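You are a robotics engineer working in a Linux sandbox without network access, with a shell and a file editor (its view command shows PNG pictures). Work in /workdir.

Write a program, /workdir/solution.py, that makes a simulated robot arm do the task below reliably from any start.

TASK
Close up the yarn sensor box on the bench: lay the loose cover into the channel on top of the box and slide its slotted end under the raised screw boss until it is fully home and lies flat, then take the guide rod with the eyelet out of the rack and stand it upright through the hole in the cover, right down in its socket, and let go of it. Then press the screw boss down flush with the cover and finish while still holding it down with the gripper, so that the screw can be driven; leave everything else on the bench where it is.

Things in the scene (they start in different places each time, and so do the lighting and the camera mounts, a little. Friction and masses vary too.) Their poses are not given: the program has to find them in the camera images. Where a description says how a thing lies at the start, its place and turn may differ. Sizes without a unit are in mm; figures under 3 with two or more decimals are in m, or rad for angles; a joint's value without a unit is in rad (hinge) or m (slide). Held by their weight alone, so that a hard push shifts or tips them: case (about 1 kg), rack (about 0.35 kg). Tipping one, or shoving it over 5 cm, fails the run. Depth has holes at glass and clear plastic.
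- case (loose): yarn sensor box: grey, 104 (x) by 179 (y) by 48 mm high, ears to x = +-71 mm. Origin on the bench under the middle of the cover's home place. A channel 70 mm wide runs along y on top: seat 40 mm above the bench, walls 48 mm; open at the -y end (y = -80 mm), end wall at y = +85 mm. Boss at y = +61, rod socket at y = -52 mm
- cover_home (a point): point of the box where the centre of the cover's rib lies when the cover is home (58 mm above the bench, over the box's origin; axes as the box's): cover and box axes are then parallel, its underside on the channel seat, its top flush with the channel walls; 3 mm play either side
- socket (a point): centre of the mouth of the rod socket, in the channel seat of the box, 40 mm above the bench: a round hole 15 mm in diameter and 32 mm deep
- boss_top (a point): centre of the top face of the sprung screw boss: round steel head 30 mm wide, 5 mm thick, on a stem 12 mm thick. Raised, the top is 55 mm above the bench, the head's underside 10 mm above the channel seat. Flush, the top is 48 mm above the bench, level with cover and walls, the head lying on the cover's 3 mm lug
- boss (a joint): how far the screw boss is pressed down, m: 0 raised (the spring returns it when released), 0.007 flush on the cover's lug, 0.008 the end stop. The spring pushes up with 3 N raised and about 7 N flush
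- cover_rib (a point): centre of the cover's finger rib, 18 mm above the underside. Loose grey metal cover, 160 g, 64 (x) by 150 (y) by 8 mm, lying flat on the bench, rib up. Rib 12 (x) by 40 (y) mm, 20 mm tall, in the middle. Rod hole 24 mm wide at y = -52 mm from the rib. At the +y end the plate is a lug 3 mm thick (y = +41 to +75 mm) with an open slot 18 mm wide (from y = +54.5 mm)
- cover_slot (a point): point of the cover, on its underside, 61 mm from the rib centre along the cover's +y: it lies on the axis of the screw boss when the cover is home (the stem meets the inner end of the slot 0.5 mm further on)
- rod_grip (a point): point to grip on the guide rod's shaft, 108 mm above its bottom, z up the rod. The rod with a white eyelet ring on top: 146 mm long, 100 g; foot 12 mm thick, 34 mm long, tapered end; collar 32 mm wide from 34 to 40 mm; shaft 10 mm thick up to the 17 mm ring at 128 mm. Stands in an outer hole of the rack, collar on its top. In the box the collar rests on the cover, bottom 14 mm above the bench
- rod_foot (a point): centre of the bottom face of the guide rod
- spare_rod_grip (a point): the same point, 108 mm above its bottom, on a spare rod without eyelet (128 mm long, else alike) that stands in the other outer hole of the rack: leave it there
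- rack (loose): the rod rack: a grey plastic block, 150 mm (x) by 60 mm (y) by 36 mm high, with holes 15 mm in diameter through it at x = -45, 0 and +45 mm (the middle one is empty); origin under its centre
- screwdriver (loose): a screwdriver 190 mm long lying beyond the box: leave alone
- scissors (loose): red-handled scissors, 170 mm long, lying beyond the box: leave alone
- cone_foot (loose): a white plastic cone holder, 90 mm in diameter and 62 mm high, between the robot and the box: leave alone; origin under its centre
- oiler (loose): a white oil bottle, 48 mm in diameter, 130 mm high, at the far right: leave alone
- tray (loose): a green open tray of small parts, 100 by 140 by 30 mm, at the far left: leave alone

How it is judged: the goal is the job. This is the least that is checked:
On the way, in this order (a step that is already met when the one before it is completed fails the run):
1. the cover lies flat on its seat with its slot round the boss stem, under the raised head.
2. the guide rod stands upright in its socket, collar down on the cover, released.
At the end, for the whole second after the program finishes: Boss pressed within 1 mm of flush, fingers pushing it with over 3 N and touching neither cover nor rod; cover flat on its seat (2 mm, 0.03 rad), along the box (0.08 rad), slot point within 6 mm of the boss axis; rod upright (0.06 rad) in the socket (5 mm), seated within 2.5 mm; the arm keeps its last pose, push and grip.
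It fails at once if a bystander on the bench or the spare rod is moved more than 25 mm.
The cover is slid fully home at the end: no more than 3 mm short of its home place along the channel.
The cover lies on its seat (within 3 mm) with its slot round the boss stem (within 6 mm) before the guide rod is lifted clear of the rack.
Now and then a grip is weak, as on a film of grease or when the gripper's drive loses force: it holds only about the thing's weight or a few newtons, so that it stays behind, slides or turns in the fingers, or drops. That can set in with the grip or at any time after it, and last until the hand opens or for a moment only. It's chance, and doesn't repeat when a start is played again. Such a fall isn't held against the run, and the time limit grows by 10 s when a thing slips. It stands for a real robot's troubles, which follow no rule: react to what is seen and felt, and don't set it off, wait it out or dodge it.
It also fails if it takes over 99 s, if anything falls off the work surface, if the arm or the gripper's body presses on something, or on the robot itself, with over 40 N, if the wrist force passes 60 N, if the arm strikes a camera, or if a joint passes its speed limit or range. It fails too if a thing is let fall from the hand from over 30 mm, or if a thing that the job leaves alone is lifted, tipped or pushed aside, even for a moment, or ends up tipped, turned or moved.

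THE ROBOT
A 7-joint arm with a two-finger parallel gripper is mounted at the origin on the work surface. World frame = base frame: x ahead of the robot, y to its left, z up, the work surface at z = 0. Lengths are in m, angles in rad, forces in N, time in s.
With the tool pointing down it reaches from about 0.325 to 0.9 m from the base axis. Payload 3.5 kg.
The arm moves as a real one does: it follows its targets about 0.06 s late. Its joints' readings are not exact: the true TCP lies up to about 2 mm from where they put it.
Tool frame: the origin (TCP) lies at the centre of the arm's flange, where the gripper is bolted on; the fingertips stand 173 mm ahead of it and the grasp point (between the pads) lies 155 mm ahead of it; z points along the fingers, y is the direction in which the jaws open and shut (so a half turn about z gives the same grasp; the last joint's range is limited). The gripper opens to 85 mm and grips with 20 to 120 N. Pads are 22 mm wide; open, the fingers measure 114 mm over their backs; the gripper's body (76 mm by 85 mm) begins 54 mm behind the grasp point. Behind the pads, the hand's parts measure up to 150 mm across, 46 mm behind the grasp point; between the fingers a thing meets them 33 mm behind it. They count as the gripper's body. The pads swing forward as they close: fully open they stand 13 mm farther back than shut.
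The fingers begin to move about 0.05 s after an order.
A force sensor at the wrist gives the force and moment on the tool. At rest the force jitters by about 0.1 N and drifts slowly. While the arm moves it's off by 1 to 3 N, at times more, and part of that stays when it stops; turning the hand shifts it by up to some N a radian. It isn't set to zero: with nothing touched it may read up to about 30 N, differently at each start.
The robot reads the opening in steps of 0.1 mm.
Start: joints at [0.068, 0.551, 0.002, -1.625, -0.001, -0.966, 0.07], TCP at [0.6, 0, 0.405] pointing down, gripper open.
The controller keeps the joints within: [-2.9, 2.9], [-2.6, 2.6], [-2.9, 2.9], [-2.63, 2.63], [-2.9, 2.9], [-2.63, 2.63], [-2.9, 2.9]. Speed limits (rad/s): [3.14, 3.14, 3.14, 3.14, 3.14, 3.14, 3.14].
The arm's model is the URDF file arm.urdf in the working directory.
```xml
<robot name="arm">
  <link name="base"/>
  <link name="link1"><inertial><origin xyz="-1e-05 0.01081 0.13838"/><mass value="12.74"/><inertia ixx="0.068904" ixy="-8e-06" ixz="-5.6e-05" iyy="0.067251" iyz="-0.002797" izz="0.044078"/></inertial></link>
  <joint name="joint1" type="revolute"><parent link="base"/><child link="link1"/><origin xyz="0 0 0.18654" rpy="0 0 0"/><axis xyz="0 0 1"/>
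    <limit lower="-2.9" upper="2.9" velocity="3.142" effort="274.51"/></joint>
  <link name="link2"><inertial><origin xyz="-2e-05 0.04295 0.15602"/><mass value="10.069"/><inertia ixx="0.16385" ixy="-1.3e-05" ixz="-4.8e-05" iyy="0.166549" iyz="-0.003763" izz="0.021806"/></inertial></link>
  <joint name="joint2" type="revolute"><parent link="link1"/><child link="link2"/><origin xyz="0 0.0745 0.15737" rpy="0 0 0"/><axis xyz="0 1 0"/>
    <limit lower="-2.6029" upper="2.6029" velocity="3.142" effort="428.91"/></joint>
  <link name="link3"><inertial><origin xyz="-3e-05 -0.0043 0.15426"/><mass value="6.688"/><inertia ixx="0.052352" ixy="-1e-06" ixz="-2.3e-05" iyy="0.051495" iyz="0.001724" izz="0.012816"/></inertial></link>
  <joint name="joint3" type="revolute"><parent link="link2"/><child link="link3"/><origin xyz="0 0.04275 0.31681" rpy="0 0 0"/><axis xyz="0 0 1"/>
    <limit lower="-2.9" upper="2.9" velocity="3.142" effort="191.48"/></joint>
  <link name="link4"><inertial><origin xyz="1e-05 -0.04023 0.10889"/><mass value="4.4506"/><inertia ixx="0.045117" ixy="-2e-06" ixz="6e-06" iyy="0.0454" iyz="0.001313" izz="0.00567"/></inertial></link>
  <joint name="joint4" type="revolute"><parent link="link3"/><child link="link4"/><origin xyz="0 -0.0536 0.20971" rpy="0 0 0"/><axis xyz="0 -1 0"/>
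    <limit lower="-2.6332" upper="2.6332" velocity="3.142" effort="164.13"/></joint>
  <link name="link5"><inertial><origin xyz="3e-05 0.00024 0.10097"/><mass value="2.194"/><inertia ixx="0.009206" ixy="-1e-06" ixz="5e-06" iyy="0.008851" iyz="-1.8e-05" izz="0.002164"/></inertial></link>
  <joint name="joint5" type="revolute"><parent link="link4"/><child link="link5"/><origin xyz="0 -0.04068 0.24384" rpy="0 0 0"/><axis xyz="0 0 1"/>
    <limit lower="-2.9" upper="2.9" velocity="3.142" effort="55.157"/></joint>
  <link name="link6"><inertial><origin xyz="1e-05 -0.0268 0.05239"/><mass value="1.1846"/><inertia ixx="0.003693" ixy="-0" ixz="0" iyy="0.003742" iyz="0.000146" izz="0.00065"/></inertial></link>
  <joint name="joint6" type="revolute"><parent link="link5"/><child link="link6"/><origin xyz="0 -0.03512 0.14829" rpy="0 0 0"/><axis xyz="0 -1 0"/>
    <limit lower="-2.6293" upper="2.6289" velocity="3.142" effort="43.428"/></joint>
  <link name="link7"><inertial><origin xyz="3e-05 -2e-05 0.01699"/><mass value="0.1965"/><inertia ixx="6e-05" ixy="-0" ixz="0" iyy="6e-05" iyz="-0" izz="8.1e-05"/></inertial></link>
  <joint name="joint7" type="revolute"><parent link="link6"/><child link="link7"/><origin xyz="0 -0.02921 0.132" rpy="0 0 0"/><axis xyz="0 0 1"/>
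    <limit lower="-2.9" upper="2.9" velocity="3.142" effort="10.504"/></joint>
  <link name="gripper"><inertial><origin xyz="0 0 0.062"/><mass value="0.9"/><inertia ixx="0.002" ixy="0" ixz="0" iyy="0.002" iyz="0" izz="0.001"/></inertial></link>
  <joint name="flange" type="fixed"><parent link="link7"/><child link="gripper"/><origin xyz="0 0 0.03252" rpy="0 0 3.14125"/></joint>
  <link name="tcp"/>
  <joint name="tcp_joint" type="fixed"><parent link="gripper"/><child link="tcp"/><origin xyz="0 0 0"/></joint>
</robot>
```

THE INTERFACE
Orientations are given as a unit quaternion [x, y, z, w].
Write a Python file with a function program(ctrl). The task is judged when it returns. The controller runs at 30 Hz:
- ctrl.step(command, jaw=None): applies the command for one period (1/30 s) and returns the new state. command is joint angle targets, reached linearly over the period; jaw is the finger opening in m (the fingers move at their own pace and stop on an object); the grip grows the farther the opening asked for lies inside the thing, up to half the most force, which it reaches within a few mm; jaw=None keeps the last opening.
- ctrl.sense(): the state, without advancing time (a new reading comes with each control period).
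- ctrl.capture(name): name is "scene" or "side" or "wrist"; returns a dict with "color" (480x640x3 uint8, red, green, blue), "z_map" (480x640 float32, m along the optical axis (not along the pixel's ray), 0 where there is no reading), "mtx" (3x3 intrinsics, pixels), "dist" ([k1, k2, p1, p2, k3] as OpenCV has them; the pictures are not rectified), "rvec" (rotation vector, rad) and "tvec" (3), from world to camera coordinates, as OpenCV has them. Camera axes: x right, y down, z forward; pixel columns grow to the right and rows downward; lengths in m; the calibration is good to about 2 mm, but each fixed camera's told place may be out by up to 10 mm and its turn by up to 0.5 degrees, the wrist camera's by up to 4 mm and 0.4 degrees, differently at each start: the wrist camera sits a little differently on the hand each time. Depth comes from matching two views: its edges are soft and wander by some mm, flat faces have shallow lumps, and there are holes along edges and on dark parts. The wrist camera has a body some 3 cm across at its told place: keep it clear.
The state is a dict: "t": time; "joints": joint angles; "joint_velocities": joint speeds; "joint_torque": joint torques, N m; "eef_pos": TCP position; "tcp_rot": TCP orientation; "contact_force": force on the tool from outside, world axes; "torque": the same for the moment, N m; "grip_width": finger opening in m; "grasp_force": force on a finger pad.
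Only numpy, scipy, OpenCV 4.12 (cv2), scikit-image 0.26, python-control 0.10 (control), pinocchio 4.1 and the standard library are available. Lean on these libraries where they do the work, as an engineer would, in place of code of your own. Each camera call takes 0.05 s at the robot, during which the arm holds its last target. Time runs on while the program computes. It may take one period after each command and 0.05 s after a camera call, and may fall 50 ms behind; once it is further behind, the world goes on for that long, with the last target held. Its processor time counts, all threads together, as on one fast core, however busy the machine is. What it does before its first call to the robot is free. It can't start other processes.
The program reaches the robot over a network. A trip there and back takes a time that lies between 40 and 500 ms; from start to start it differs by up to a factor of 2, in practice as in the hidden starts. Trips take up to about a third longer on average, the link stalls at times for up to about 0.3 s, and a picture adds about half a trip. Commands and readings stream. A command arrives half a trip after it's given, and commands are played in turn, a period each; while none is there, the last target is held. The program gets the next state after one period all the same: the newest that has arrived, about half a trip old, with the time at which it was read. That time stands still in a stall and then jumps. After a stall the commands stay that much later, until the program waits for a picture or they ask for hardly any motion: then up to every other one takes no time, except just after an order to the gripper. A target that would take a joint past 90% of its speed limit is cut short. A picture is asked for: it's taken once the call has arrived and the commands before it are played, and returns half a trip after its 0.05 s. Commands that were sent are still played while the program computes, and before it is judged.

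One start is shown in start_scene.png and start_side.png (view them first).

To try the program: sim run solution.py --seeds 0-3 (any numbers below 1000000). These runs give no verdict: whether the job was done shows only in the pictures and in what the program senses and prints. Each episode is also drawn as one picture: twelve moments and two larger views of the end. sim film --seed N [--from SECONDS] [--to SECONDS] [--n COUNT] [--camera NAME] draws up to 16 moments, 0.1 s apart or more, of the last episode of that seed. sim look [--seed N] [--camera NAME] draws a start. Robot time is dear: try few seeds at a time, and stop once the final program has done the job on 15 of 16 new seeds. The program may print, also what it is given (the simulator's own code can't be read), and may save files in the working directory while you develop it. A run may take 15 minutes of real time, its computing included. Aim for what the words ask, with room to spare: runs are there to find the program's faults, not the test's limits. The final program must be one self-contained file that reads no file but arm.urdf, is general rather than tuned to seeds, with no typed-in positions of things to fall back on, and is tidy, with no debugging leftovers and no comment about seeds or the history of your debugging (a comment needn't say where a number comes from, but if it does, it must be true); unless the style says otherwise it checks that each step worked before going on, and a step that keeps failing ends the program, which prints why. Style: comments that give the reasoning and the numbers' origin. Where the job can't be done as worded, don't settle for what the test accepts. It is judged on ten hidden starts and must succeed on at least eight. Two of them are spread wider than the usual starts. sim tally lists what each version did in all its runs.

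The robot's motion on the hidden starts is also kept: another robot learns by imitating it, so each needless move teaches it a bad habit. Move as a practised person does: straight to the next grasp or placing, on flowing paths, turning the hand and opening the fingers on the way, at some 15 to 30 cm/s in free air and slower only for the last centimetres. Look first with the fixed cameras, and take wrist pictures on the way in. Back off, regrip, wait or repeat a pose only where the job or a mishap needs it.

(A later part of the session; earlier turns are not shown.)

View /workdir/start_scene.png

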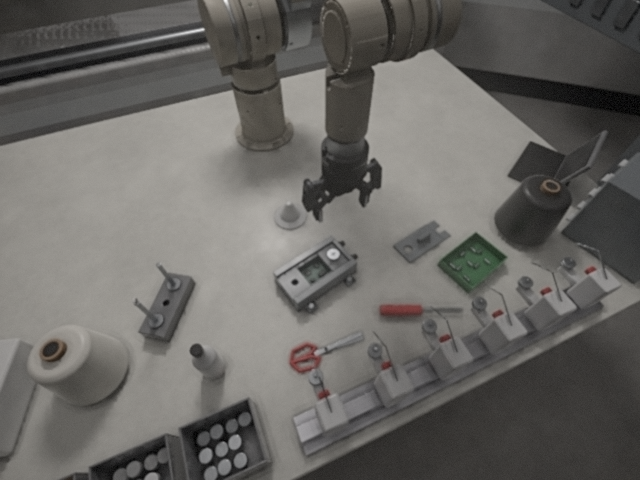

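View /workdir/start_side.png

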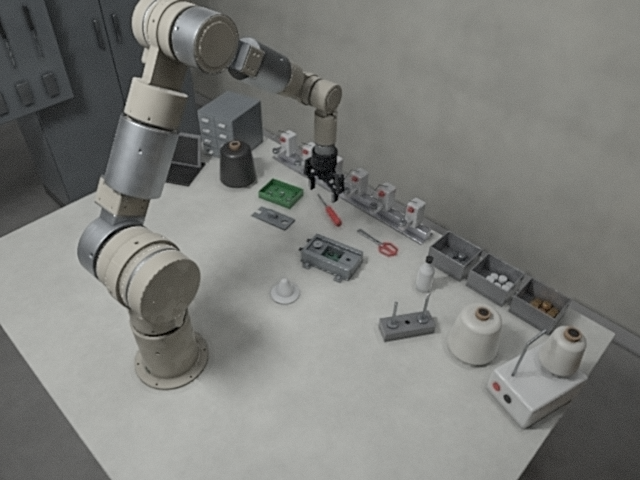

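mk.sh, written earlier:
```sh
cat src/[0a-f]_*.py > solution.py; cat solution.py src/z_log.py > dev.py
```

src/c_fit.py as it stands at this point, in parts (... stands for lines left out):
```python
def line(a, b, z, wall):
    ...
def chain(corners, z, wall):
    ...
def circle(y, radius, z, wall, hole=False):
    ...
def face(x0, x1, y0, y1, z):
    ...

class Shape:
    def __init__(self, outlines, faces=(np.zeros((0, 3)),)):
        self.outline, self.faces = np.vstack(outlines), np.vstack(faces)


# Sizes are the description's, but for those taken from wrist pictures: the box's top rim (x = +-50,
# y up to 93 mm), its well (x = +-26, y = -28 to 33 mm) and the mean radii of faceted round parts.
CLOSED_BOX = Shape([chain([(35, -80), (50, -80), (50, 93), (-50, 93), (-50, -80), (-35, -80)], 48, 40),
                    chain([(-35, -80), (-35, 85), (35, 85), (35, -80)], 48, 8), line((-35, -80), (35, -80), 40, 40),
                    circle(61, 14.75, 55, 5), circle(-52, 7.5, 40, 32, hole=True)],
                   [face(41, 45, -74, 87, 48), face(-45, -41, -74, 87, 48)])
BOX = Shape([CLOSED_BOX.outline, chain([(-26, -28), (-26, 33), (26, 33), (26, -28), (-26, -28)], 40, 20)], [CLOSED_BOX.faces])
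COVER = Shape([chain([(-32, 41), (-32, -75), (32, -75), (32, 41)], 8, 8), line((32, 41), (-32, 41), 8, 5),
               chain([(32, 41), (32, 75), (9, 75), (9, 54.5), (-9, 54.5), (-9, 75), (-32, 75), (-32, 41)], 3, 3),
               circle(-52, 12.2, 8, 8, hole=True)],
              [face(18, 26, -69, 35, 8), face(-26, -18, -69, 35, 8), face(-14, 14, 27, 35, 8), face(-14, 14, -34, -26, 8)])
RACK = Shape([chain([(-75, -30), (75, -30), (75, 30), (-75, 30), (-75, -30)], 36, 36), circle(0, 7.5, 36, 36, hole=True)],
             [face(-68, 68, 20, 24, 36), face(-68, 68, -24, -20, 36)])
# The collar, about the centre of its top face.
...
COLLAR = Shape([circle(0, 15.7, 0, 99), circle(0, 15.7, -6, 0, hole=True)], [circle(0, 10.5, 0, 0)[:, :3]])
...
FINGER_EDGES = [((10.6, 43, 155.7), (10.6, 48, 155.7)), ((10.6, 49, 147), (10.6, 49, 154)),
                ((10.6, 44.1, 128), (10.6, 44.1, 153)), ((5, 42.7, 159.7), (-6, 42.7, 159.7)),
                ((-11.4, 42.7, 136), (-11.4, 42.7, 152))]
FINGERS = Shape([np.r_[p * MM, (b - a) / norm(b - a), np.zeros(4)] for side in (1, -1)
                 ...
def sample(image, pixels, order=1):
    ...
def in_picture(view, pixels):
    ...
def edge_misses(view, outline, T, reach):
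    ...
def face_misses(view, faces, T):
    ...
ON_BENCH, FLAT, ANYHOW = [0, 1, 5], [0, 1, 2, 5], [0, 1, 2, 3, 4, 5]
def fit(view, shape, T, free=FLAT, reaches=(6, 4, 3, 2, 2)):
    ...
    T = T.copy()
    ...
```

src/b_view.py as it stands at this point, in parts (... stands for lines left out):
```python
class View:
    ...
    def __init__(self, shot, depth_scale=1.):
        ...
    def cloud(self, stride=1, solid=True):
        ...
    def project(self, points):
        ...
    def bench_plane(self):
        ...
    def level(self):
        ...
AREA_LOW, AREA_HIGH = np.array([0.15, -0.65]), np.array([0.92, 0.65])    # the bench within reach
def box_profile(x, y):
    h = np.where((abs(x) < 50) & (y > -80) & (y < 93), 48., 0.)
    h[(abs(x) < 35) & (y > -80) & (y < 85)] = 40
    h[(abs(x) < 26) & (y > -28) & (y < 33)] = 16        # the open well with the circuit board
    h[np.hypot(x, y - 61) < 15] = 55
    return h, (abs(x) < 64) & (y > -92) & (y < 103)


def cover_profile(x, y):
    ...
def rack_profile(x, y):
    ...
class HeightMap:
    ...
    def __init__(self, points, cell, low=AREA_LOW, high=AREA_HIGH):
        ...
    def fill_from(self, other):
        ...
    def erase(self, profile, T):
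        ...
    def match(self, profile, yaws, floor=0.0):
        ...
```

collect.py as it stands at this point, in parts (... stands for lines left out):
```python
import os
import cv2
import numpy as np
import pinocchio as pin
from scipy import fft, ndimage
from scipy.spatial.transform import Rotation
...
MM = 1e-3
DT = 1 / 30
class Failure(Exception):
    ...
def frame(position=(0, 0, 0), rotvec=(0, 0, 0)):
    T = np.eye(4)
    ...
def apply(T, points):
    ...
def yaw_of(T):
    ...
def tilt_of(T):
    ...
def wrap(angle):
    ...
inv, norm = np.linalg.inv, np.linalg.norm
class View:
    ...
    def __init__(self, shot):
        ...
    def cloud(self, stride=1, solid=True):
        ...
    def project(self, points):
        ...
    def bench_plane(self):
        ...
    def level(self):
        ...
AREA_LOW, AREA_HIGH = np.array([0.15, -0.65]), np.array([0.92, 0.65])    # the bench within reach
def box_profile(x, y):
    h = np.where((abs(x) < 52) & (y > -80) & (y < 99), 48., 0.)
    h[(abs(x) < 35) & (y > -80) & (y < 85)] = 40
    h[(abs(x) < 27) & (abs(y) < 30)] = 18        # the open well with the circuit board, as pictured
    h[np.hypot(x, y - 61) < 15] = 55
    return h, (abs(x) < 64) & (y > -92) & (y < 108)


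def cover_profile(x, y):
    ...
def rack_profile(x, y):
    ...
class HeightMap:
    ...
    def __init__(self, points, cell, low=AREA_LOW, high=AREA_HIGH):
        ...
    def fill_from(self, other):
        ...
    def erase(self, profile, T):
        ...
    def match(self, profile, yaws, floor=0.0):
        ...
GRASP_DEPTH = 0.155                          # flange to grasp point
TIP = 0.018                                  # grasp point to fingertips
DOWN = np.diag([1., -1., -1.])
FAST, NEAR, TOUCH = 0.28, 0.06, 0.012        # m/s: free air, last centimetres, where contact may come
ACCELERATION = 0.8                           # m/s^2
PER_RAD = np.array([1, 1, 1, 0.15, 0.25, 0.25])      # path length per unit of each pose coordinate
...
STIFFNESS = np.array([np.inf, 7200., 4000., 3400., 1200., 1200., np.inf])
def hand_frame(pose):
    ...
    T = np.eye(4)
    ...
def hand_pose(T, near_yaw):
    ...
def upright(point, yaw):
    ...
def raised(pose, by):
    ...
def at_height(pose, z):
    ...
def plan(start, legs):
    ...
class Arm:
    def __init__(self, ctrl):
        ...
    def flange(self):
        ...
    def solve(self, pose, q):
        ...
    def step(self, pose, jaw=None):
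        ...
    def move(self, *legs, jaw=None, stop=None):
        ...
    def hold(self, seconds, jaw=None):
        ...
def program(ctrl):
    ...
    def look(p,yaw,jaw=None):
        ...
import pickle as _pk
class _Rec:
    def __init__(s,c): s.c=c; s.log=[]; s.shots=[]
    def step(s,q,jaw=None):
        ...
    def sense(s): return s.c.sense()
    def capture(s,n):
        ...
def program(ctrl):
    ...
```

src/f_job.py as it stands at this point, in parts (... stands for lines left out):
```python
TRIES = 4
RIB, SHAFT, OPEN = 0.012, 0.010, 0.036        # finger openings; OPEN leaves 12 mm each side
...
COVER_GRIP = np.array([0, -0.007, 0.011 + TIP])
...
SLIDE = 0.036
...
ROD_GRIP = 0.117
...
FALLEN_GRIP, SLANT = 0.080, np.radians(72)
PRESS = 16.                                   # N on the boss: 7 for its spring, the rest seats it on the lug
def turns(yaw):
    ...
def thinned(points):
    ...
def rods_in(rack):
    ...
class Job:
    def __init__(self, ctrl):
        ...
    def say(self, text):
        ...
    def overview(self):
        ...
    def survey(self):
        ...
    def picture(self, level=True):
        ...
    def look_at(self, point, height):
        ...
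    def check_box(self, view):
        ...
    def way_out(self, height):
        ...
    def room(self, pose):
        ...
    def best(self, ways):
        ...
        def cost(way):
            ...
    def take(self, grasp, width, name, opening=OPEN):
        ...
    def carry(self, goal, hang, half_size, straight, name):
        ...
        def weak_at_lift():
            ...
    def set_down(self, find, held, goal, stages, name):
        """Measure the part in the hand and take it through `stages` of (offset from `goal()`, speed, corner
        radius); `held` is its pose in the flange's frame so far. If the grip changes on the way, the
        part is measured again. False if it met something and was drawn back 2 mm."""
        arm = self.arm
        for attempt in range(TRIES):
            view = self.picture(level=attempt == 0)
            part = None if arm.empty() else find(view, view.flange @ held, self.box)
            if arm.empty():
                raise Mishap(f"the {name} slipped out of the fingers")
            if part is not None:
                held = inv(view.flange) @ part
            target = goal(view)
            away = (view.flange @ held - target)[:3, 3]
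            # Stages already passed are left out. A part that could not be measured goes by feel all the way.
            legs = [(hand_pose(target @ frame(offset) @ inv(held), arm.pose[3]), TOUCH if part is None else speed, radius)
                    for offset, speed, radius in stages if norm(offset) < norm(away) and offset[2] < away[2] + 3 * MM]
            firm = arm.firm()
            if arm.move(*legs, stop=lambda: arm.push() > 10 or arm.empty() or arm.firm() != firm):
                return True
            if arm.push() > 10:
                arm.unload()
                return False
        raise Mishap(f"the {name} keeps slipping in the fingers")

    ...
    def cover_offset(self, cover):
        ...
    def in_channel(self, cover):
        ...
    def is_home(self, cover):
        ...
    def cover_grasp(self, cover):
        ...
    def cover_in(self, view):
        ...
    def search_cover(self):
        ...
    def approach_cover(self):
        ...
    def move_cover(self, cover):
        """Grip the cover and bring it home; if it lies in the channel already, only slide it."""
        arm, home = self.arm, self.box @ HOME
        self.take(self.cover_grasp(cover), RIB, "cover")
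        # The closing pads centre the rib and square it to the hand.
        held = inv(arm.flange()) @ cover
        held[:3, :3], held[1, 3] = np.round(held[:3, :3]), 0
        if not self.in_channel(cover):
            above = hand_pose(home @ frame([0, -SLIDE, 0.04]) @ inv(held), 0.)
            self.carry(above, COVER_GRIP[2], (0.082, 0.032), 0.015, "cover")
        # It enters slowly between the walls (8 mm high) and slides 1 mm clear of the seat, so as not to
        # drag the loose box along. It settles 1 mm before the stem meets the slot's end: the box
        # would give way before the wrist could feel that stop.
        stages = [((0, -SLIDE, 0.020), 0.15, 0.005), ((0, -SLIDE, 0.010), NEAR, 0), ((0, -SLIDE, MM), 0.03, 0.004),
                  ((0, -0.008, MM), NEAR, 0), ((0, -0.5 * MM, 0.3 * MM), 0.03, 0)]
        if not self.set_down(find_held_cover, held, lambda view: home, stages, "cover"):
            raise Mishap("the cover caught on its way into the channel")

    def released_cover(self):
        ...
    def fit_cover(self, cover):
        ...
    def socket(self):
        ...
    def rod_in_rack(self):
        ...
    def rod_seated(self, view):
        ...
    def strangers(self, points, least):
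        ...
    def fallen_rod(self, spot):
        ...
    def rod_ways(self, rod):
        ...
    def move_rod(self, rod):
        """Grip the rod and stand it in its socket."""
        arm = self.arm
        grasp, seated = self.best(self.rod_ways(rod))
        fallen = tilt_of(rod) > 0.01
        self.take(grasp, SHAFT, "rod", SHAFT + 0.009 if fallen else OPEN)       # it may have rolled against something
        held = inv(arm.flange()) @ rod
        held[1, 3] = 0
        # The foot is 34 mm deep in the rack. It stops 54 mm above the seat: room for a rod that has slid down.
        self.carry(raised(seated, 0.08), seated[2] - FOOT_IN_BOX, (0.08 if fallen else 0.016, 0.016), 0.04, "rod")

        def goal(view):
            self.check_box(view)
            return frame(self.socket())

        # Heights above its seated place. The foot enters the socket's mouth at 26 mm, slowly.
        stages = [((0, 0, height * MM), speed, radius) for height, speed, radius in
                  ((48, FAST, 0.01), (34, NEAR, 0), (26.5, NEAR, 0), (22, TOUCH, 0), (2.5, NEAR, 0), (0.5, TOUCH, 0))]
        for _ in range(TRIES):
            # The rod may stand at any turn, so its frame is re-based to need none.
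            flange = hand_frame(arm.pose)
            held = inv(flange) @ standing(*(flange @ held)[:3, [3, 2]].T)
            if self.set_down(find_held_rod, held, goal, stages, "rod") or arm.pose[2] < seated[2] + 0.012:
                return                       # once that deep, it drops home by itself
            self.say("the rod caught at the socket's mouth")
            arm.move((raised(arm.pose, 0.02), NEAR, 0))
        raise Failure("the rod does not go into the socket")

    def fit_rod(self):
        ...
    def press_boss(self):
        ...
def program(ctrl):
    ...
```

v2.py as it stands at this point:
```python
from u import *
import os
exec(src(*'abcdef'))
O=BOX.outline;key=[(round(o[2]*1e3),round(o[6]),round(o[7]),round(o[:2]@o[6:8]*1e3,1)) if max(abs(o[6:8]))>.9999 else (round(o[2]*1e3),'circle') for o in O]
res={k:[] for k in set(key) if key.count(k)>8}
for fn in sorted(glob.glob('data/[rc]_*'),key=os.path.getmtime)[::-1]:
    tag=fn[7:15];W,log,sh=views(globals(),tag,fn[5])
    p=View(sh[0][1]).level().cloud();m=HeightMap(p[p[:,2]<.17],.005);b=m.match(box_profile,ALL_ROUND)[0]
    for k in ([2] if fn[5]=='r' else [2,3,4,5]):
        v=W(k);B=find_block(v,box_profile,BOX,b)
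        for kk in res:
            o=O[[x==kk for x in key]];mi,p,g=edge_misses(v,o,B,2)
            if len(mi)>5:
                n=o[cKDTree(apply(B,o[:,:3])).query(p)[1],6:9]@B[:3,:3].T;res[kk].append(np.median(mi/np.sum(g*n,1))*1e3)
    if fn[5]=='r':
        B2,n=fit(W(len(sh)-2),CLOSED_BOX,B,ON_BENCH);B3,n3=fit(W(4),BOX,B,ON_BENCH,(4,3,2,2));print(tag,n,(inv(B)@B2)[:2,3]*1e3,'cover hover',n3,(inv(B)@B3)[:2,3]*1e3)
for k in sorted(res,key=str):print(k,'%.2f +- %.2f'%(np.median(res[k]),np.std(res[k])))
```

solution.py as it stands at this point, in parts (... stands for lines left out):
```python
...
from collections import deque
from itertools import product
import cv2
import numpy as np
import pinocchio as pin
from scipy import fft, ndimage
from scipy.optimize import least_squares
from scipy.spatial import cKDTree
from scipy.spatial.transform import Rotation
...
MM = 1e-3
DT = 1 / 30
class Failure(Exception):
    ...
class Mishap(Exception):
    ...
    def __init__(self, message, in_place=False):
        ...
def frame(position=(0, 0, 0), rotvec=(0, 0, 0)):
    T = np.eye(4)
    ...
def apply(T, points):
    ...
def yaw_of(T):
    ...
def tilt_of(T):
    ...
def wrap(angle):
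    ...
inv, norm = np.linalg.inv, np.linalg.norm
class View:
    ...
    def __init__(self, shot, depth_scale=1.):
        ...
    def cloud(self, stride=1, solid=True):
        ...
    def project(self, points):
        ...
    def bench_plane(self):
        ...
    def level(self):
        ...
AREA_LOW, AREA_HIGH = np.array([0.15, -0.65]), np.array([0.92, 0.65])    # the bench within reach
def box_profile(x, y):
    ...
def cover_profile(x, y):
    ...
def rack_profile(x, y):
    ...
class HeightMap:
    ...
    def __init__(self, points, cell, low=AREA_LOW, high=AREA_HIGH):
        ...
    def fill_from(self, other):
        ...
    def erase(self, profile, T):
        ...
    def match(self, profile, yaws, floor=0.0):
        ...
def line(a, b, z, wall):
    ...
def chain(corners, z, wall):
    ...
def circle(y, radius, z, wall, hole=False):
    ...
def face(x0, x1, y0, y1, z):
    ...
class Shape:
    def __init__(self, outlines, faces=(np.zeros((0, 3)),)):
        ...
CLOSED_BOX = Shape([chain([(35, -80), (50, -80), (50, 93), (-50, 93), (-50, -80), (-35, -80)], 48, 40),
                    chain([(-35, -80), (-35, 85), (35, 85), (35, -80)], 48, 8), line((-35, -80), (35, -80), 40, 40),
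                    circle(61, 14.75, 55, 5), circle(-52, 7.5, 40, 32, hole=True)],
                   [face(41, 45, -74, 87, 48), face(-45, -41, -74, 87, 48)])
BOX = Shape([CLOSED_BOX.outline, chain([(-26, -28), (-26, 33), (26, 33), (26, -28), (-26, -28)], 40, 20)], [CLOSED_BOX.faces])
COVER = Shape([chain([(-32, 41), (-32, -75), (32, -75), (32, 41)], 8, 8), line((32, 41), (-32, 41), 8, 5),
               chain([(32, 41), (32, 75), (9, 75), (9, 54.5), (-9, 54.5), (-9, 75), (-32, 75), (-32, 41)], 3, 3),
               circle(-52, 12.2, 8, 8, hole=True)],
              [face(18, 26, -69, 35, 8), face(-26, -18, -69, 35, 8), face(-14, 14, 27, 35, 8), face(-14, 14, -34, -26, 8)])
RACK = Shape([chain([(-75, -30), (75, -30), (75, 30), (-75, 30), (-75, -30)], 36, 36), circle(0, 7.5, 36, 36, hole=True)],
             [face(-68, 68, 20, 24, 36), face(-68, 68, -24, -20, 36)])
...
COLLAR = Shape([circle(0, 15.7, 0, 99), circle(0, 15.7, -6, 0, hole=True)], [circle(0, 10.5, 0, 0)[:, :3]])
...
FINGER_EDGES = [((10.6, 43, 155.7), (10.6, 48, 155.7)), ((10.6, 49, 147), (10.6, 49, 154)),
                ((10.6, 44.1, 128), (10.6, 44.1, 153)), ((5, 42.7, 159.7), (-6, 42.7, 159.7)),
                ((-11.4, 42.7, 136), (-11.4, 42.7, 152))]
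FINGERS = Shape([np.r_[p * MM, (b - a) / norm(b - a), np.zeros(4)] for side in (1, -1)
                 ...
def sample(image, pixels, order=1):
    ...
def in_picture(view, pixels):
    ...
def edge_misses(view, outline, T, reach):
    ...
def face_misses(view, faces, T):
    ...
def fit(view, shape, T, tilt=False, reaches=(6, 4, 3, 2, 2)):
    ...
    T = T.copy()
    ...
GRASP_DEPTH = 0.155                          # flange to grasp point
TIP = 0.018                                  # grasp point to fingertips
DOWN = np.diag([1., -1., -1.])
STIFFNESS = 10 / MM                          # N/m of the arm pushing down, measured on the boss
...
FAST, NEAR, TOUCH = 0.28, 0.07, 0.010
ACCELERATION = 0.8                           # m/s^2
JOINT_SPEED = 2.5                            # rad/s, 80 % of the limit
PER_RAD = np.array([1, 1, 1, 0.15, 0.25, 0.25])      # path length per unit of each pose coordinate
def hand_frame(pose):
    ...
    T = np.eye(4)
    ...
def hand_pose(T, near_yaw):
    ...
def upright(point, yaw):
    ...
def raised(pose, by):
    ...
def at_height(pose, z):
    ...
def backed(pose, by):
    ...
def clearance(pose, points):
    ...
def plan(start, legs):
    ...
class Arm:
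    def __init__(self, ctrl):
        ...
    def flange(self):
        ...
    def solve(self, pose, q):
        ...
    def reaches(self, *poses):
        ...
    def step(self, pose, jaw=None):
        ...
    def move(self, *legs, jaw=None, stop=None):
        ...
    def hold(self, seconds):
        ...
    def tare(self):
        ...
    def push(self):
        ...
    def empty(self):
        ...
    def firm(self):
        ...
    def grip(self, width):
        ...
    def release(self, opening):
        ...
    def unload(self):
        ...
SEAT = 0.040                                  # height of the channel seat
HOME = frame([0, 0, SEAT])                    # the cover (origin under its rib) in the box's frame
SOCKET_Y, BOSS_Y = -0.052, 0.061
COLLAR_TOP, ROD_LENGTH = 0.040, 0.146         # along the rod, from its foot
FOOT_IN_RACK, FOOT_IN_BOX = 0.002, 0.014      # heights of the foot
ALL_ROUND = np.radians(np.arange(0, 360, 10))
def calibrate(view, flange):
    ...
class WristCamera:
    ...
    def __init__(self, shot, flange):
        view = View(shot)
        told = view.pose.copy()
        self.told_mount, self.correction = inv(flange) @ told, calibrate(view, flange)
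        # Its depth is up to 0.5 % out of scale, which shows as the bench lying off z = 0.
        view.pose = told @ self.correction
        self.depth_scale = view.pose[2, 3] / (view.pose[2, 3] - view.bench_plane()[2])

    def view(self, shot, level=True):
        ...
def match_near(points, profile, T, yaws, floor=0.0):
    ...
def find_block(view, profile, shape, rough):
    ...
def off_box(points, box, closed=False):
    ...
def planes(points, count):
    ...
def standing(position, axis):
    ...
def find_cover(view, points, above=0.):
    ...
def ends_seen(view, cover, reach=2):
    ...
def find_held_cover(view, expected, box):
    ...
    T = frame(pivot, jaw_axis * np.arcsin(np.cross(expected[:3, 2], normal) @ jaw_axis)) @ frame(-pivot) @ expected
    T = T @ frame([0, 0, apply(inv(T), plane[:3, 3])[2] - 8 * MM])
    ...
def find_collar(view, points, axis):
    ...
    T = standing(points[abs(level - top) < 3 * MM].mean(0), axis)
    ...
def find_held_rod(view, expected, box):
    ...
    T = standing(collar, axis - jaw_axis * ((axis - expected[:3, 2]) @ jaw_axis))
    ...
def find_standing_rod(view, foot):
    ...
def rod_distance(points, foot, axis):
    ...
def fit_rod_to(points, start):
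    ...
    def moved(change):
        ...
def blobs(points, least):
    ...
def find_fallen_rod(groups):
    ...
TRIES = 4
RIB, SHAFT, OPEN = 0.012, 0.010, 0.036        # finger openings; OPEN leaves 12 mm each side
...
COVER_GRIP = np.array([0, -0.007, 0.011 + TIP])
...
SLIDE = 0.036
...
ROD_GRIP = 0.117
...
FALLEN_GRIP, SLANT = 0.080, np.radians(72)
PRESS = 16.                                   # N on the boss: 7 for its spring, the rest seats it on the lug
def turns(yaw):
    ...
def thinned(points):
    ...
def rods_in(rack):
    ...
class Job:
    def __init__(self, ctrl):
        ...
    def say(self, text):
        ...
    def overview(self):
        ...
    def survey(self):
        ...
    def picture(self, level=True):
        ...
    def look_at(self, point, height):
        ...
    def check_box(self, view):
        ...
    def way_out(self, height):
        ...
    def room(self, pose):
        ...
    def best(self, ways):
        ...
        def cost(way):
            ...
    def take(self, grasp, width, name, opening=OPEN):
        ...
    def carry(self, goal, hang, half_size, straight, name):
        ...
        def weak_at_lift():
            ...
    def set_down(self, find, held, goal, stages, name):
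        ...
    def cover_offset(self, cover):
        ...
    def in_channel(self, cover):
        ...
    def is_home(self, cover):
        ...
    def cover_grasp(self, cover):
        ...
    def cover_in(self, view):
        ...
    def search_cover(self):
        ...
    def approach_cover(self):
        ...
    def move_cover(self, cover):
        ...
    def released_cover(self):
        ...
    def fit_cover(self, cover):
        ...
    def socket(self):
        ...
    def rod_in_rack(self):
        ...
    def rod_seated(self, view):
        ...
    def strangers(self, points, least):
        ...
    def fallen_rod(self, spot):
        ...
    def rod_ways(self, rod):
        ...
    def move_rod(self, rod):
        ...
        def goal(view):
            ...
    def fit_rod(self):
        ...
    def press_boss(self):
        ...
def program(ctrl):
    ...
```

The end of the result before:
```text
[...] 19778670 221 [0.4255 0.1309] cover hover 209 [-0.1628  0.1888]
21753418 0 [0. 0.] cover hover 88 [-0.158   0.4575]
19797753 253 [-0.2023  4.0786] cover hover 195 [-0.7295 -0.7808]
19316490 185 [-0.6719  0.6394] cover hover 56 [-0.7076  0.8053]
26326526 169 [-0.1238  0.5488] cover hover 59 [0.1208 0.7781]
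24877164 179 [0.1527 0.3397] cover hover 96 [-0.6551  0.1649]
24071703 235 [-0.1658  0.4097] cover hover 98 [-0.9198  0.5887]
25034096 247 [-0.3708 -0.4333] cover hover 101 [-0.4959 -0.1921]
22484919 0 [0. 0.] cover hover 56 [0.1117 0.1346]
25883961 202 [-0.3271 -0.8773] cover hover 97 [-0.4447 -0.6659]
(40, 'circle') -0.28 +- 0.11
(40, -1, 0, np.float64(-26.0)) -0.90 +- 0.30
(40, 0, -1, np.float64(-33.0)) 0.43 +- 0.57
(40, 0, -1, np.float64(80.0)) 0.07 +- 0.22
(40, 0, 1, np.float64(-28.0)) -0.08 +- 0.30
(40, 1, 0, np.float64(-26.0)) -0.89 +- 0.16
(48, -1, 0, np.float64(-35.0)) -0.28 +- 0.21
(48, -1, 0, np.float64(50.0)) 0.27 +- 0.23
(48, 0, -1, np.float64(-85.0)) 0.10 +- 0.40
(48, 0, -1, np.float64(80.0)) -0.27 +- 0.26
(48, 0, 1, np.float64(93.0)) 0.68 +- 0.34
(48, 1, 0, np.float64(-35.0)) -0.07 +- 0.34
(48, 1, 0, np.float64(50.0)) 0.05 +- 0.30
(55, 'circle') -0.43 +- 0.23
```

```bash
cd /workdir; python3 - <<'E'
def rep(s,a,b):
    assert a in s,a
    return s.replace(a,b)
s=open('src/c_fit.py').read()
s=rep(s,"(50, 93), (-50, 93)","(50, 93.5), (-50, 93.5)")
s=rep(s,"(-26, -28), (-26, 33), (26, 33), (26, -28), (-26, -28)","(-27, -28), (-27, 32.5), (27, 32.5), (27, -28), (-27, -28)").replace("40, 20)], [CLOSED_BOX.faces])","40, 20)],\n            [CLOSED_BOX.faces])")
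s=rep(s,"y up to 93 mm), its well (x = +-26, y = -28 to 33 mm)","y up to 93.5 mm), its well (x = +-27, y = -28 to 32.5 mm)")
s=rep(s,"circle(61, 14.75, 55, 5), circle(-52, 7.5,","circle(61, 14.5, 55, 5), circle(-52, 7.7,")
open('src/c_fit.py','w').write(s)
s=open('src/b_view.py').read()
s=rep(s,"abs(x) < 26","abs(x) < 27")
open('src/b_view.py','w').write(s)
s=open('src/f_job.py').read()
s=rep(s,'''        if not self.set_down(find_held_cover, held, lambda view: home, stages''','''
        def goal(view):
            # The cover hides most of the box, but what shows is near, and shares the cover's camera errors.
            box, support = fit(view, BOX, self.box, ON_BENCH)
            if support > 45 and norm((box - self.box)[:2, 3]) < 3 * MM and arm.pose[2] > 0.09:
                self.box = box
            return self.box @ HOME

        if not self.set_down(find_held_cover, held, goal, stages''')
s=rep(s,"arm, home = self.arm, self.box @ HOME","arm = self.arm").replace("hand_pose(home @ frame","hand_pose(self.box @ HOME @ frame")
open('src/f_job.py','w').write(s)
E
sed -i 's/,(4,3,2,2));print(tag/);print(tag,round(yaw_of(inv(B2)@B3),4),round(yaw_of(inv(B2)@B),4)/' v2.py; python3 v2.py
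```

```text
18291146 -0.0021 -0.0006 205 [-1.9571 -0.0792] cover hover 97 [-1.8999  0.058 ]
26296984 -0.0048 0.0008 167 [0.7112 0.7736] cover hover 70 [0.0869 1.0927]
24595471 -0.0004 -0.004 201 [0.0629 0.6667] cover hover 406 [-0.1347  0.5401]
19778670 -0.0029 0.0006 223 [0.504  0.0349] cover hover 216 [-0.0949 -0.0564]
21753418 0.0016 0.0 0 [ 0. -0.] cover hover 86 [-0.1791  0.0144]
19797753 0.003 0.0027 259 [-0.2681  4.1624] cover hover 235 [-0.5001 -0.5135]
19316490 0.0046 0.0007 191 [-0.6355  0.6951] cover hover 56 [-0.6595  0.8527]
26326526 0.0064 0.0045 171 [-0.1106  0.4357] cover hover 54 [0.0936 0.6984]
24877164 -0.0012 0.0024 173 [0.195  0.3905] cover hover 98 [-0.6154  0.054 ]
24071703 -0.0069 0.0002 236 [-0.0805  0.3207] cover hover 92 [-0.8282  0.359 ]
25034096 -0.0032 0.0015 259 [-0.3707 -0.6385] cover hover 97 [-0.5314 -0.4402]
22484919 0.0013 0.0 0 [0. 0.] cover hover 56 [0.0863 0.1597]
25883961 -0.0008 0.0039 201 [-0.3233 -0.5777] cover hover 91 [-0.4284 -0.5297]
(40, 'circle') -0.06 +- 0.11
(40, -1, 0, np.float64(-27.0)) 0.04 +- 0.15
(40, 0, -1, np.float64(-32.5)) 0.34 +- 0.57
(40, 0, -1, np.float64(80.0)) 0.04 +- 0.15
(40, 0, 1, np.float64(-28.0)) -0.07 +- 0.30
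(40, 1, 0, np.float64(-27.0)) 0.08 +- 0.13
(48, -1, 0, np.float64(-35.0)) -0.24 +- 0.19
(48, -1, 0, np.float64(50.0)) 0.32 +- 0.23
(48, 0, -1, np.float64(-85.0)) 0.07 +- 0.42
(48, 0, -1, np.float64(80.0)) -0.30 +- 0.21
(48, 0, 1, np.float64(93.5)) 0.41 +- 0.23
(48, 1, 0, np.float64(-35.0)) -0.08 +- 0.36
(48, 1, 0, np.float64(50.0)) 0.05 +- 0.32
(55, 'circle') -0.28 +- 0.15
```

```bash
cd /workdir; sh mk.sh; grep -n "print\|seed" solution.py; python3 -m pyflakes solution.py 2>&1 | head -3; sim run solution.py --seeds 200-207 | grep -v drawn
```

```text
809:        print(f"{self.arm.state['t']:5.1f} s  {text}")
seed 200: ran (21.42 s, 0.5 s of it while the program computed)
  peaks (forces smoothed over 0.04 s; joint_speed as a share of its limit): {'wrist_N': 15.66, 'joint_speed': 0.44}
  printed:
      8.3 s  the cover is home (-0.3 mm along the channel, -0.0 mm across)
     17.0 s  the rod is seated (0.4 mm off centre, -0.3 mm in height)
     20.0 s  holding the boss down with 15 N (-0.7 mm from flush as measured)
seed 201: ran (25.34 s, 0.52 s of it while the program computed)
  peaks (forces smoothed over 0.04 s; joint_speed as a share of its limit): {'wrist_N': 24.83, 'joint_speed': 0.57}
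  printed:
      5.7 s  the grip on the cover went weak, so it was put back
     12.1 s  the cover is home (+0.1 mm along the channel, -0.0 mm across)
     20.8 s  the rod is seated (0.5 mm off centre, -0.5 mm in height)
     23.9 s  holding the boss down with 25 N (-0.6 mm from flush as measured)
seed 202: ran (21.68 s, 0.5 s of it while the program computed)
  peaks (forces smoothed over 0.04 s; joint_speed as a share of its limit): {'wrist_N': 15.62, 'joint_speed': 0.46}
  printed:
      7.9 s  the cover is home (+0.1 mm along the channel, +0.2 mm across)
     17.2 s  the rod is seated (0.4 mm off centre, -0.4 mm in height)
     20.3 s  holding the boss down with 16 N (-0.7 mm from flush as measured)
seed 203: ran (26.64 s, 0.48 s of it while the program computed)
  peaks (forces smoothed over 0.04 s; joint_speed as a share of its limit): {'wrist_N': 15.29, 'joint_speed': 0.54}
  printed:
     10.2 s  the cover is home (-0.1 mm along the channel, +0.8 mm across)
     16.2 s  the grip on the rod went weak, so it was put back
     22.0 s  the rod is seated (0.1 mm off centre, +0.7 mm in height)
     25.2 s  holding the boss down with 15 N (-0.8 mm from flush as measured)
seed 204: ran (21.05 s, 0.45 s of it while the program computed)
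  peaks (forces smoothed over 0.04 s; joint_speed as a share of its limit): {'wrist_N': 19.36, 'joint_speed': 0.55}
  printed:
      8.7 s  the cover is home (-0.6 mm along the channel, +0.4 mm across)
     16.8 s  the rod is seated (0.7 mm off centre, +0.1 mm in height)
     19.6 s  holding the boss down with 19 N (-0.5 mm from flush as measured)
seed 205: ran (23.4 s, 0.47 s of it while the program computed)
  peaks (forces smoothed over 0.04 s; joint_speed as a share of its limit): {'wrist_N': 14.58, 'joint_speed': 0.6}
  printed:
      9.6 s  the cover is home (-0.2 mm along the channel, -0.1 mm across)
     18.9 s  the rod is seated (0.4 mm off centre, -0.6 mm in height)
     22.0 s  holding the boss down with 14 N (-0.8 mm from flush as measured)
seed 206: ran (23.25 s, 0.53 s of it while the program computed)
  peaks (forces smoothed over 0.04 s; joint_speed as a share of its limit): {'wrist_N': 14.96, 'joint_speed': 0.47}
  printed:
      9.4 s  the cover is home (-0.3 mm along the channel, +0.9 mm across)
     18.9 s  the rod is seated (0.4 mm off centre, +0.8 mm in height)
     21.8 s  holding the boss down with 15 N (-0.7 mm from flush as measured)
seed 207: ran (21.57 s, 0.47 s of it while the program computed)
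  peaks (forces smoothed over 0.04 s; joint_speed as a share of its limit): {'wrist_N': 19.67, 'joint_speed': 0.58}
  printed:
      9.0 s  the cover is home (-0.2 mm along the channel, +0.1 mm across)
     17.3 s  the rod is seated (0.6 mm off centre, -0.1 mm in height)
     20.1 s  holding the boss down with 20 N (-0.5 mm from flush as measured)
8 run
```

```bash
cd /workdir; sim run solution.py --seeds 208-215 | grep -v drawn; python3 -c "
import cv2,glob,numpy as np
a=[cv2.resize(cv2.imread(glob.glob(f'pics/film_*_{s}.png')[0])[675:],None,fx=.55,fy=.55,interpolation=cv2.INTER_AREA) for s in range(200,216)];a+=[a[0]*0]*2
cv2.imwrite('pics/a.png',np.vstack([np.hstack(a[i:i+3]) for i in range(0,18,3)]))"; sim tally
```

View /workdir/pics/a.png

```text
seed 208: ran (25.48 s, 0.47 s of it while the program computed)
  peaks (forces smoothed over 0.04 s; joint_speed as a share of its limit): {'wrist_N': 14.42, 'joint_speed': 0.46}
  printed:
      6.3 s  the grip on the cover went weak, so it was put back
     11.5 s  the cover is home (+0.2 mm along the channel, -0.0 mm across)
     20.9 s  the rod is seated (0.5 mm off centre, -0.6 mm in height)
     24.1 s  holding the boss down with 14 N (-0.8 mm from flush as measured)
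seed 209: ran (23.1 s, 0.46 s of it while the program computed)
  peaks (forces smoothed over 0.04 s; joint_speed as a share of its limit): {'wrist_N': 21.21, 'joint_speed': 0.53}
  printed:
      8.4 s  the cover is home (-0.5 mm along the channel, +0.0 mm across)
     18.8 s  the rod is seated (0.2 mm off centre, -0.2 mm in height)
     21.7 s  holding the boss down with 21 N (-0.5 mm from flush as measured)
seed 210: ran (23.39 s, 0.46 s of it while the program computed)
  peaks (forces smoothed over 0.04 s; joint_speed as a share of its limit): {'wrist_N': 18.49, 'joint_speed': 0.61}
  printed:
      9.8 s  the cover is home (-0.3 mm along the channel, -0.0 mm across)
     18.9 s  the rod is seated (0.7 mm off centre, -0.4 mm in height)
     21.9 s  holding the boss down with 18 N (-0.7 mm from flush as measured)
seed 211: ran (22.67 s, 0.49 s of it while the program computed)
  peaks (forces smoothed over 0.04 s; joint_speed as a share of its limit): {'wrist_N': 16.28, 'joint_speed': 0.55}
  printed:
      9.0 s  the cover is home (-0.2 mm along the channel, +0.1 mm across)
     18.4 s  the rod is seated (0.5 mm off centre, -0.6 mm in height)
     21.2 s  holding the boss down with 16 N (-0.6 mm from flush as measured)
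seed 212: ran (24.03 s, 0.47 s of it while the program computed)
  peaks (forces smoothed over 0.04 s; joint_speed as a share of its limit): {'wrist_N': 21.76, 'joint_speed': 0.61}
  printed:
      9.2 s  the cover is home (+0.0 mm along the channel, -0.2 mm across)
     19.8 s  the rod is seated (0.4 mm off centre, -0.2 mm in height)
     22.5 s  holding the boss down with 21 N (-0.4 mm from flush as measured)
seed 213: ran (27.84 s, 0.56 s of it while the program computed)
  peaks (forces smoothed over 0.04 s; joint_speed as a share of its limit): {'wrist_N': 25.79, 'joint_speed': 0.58}
  printed:
      5.2 s  the grip on the cover went weak, so it was put back
     14.2 s  the cover is home (-0.2 mm along the channel, -0.0 mm across)
     23.5 s  the rod is seated (0.5 mm off centre, -0.2 mm in height)
     26.4 s  holding the boss down with 17 N (-0.6 mm from flush as measured)
seed 214: ran (22.75 s, 0.49 s of it while the program computed)
  peaks (forces smoothed over 0.04 s; joint_speed as a share of its limit): {'wrist_N': 17.18, 'joint_speed': 0.4}
  printed:
      8.9 s  the cover is home (+0.1 mm along the channel, +0.4 mm across)
     18.4 s  the rod is seated (0.6 mm off centre, -0.5 mm in height)
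     21.3 s  holding the boss down with 17 N (-0.6 mm from flush as measured)
seed 215: ran (21.96 s, 0.53 s of it while the program computed)
  peaks (forces smoothed over 0.04 s; joint_speed as a share of its limit): {'wrist_N': 17.15, 'joint_speed': 0.41}
  printed:
      8.9 s  the cover is home (-0.1 mm along the channel, +0.0 mm across)
     17.5 s  the rod is seated (0.4 mm off centre, -0.4 mm in height)
     20.5 s  holding the boss down with 17 N (-0.7 mm from flush as measured)
8 run
versions 1-4: 16 runs
version 5, dev.py: 4 runs, on seeds 7-10; peak wrist force 20 N, highest fall 0 mm, largest shift of a thing to be left alone 0 mm
version 6, t1.py: 1 runs, on seeds 11; peak wrist force 20 N, highest fall 61 mm, largest shift of a thing to be left alone 0 mm
version 7, t2.py: 2 runs, on seeds 12-13; peak wrist force 60 N, highest fall 78 mm, largest shift of a thing to be left alone 1 mm
version 8, t2.py: 1 runs, on seeds 12; peak wrist force 14 N, highest fall 68 mm, largest shift of a thing to be left alone 0 mm
version 9, t1.py: 1 runs, on seeds 12; peak wrist force 13 N, highest fall 29 mm, largest shift of a thing to be left alone 0 mm
version 10, t3.py: 1 runs, on seeds 14; peak wrist force 19 N, highest fall 0 mm, largest shift of a thing to be left alone 0 mm
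version 11, t4.py: 1 runs, on seeds 15; peak wrist force 15 N, highest fall 1 mm, largest shift of a thing to be left alone 0 mm
version 12, t3.py: 1 runs, on seeds 14; peak wrist force 18 N, highest fall 29 mm, largest shift of a thing to be left alone 0 mm
version 13, t4.py: 1 runs, on seeds 15; peak wrist force 16 N, highest fall 3 mm, largest shift of a thing to be left alone 0 mm
version 14, solution.py: 6 runs, on seeds 100-105; peak wrist force 16 N, highest fall 1 mm, largest shift of a thing to be left alone 0 mm
version 15, dev.py: 1 runs, on seeds 101; peak wrist force 15 N, highest fall 0 mm, largest shift of a thing to be left alone 0 mm
version 16, solution.py as it stands: 16 runs, on seeds 200-215; peak wrist force 26 N, highest fall 0 mm, largest shift of a thing to be left alone 0 mm
```

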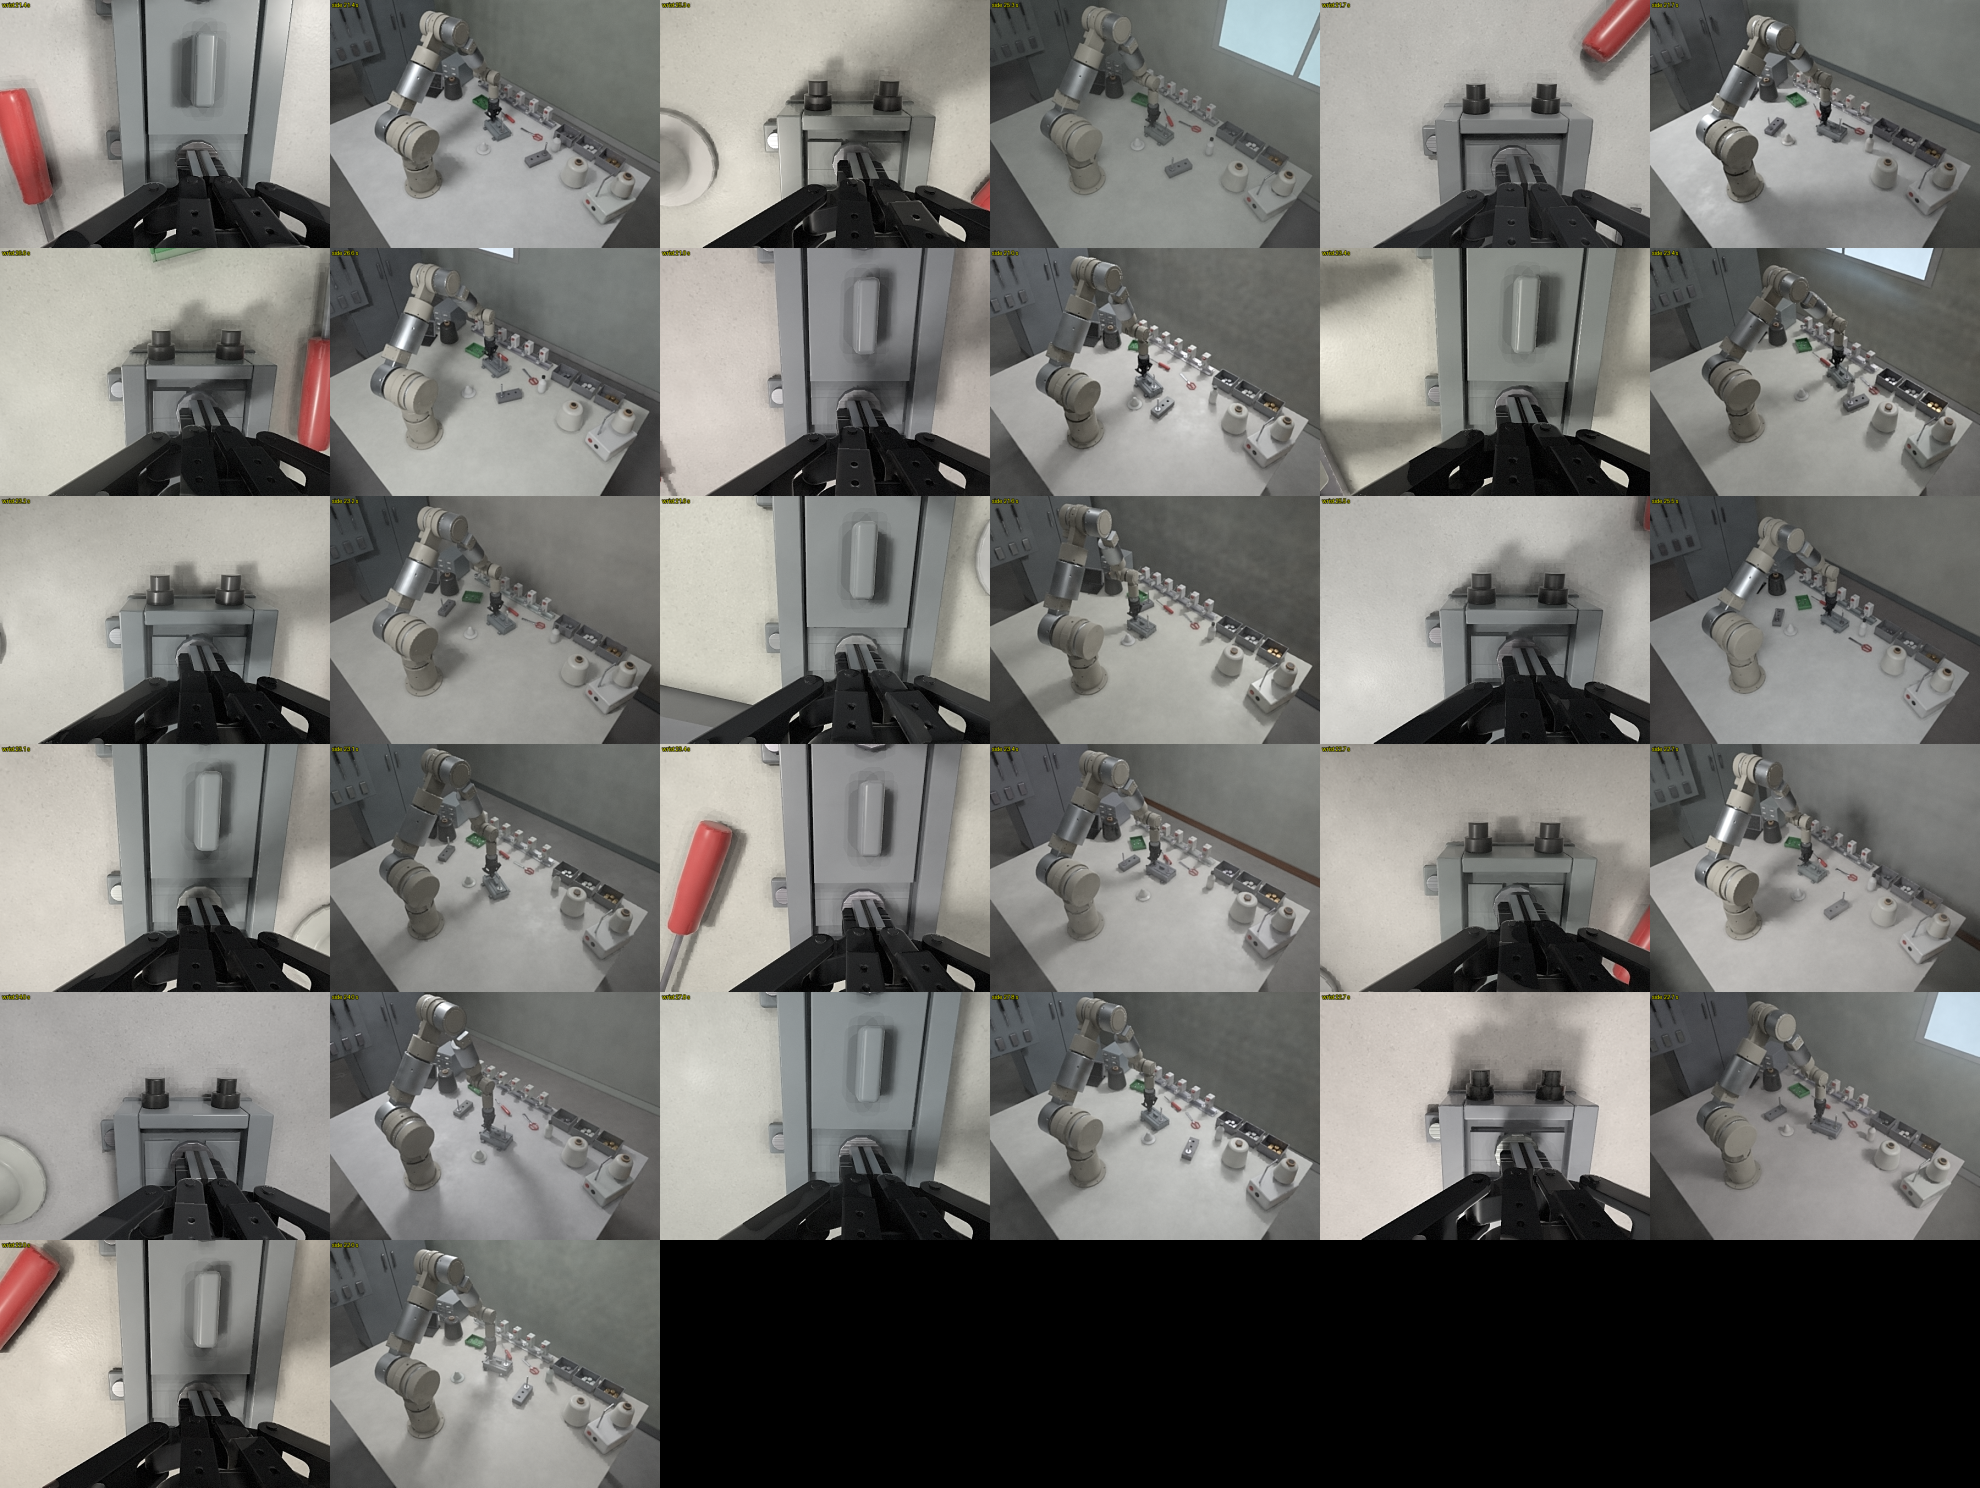

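```bash
cd /workdir; p=$(sim film --seed 213 --from 3.5 --to 14.2 --n 16 --camera wrist | awk '{print $2}'); cp $p pics/a.png
cp solution.py /tmp/tested.py; sed -i 's/# Its depth is up to 0.5 % out of scale/# Its depth can be some 0.5 % out of scale/' solution.py src/e_find.py
python3 -c "
import ast;print(ast.dump(ast.parse(open('solution.py').read()))==ast.dump(ast.parse(open('/tmp/tested.py').read())))"
mkdir -p /tmp/devwork; mv src data *.sh t[1-4].py v*.py u.py cal.py show.py dev.py grab.py collect.py /tmp/devwork; rm -rf __pycache__; ls
```

View /workdir/pics/a.png

```text
True
arm.urdf
pics
solution.py
start_scene.png
start_side.png
```

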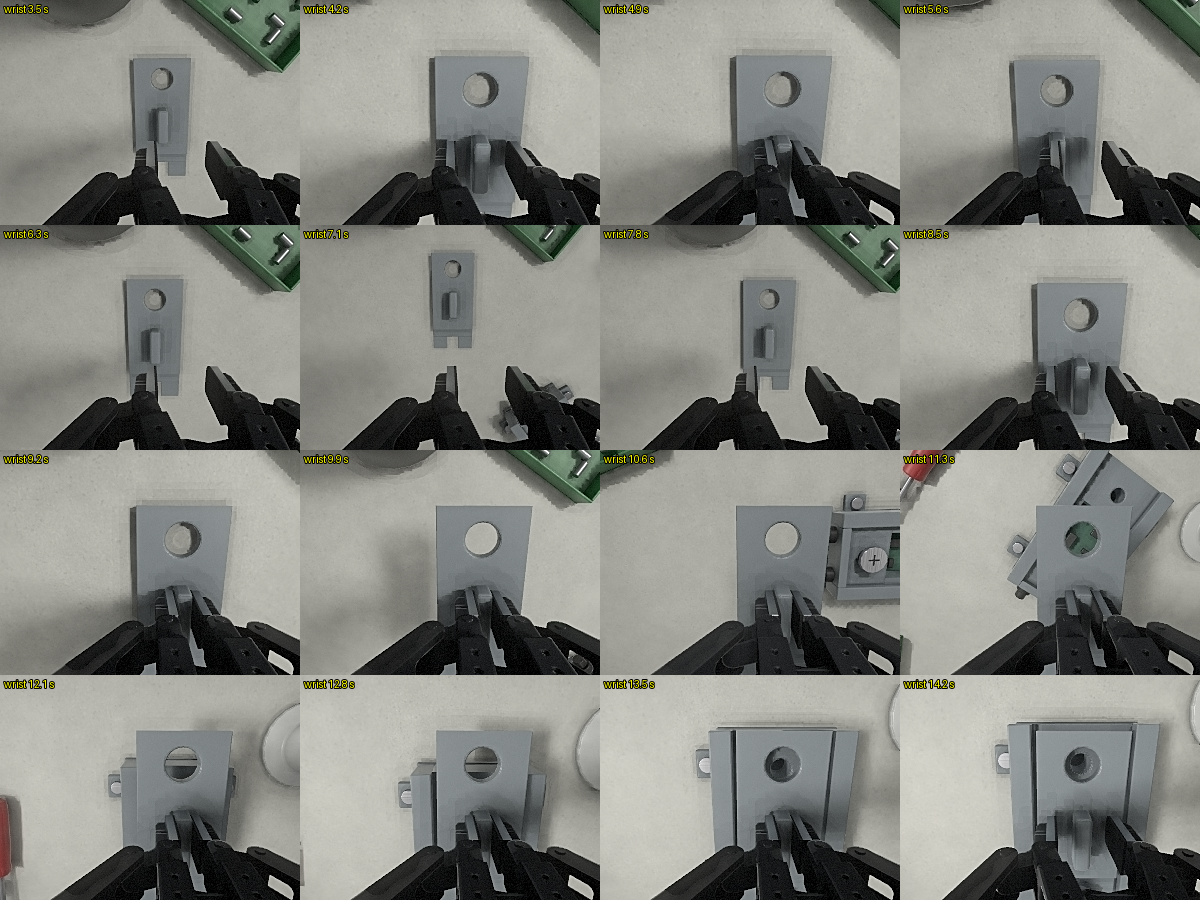

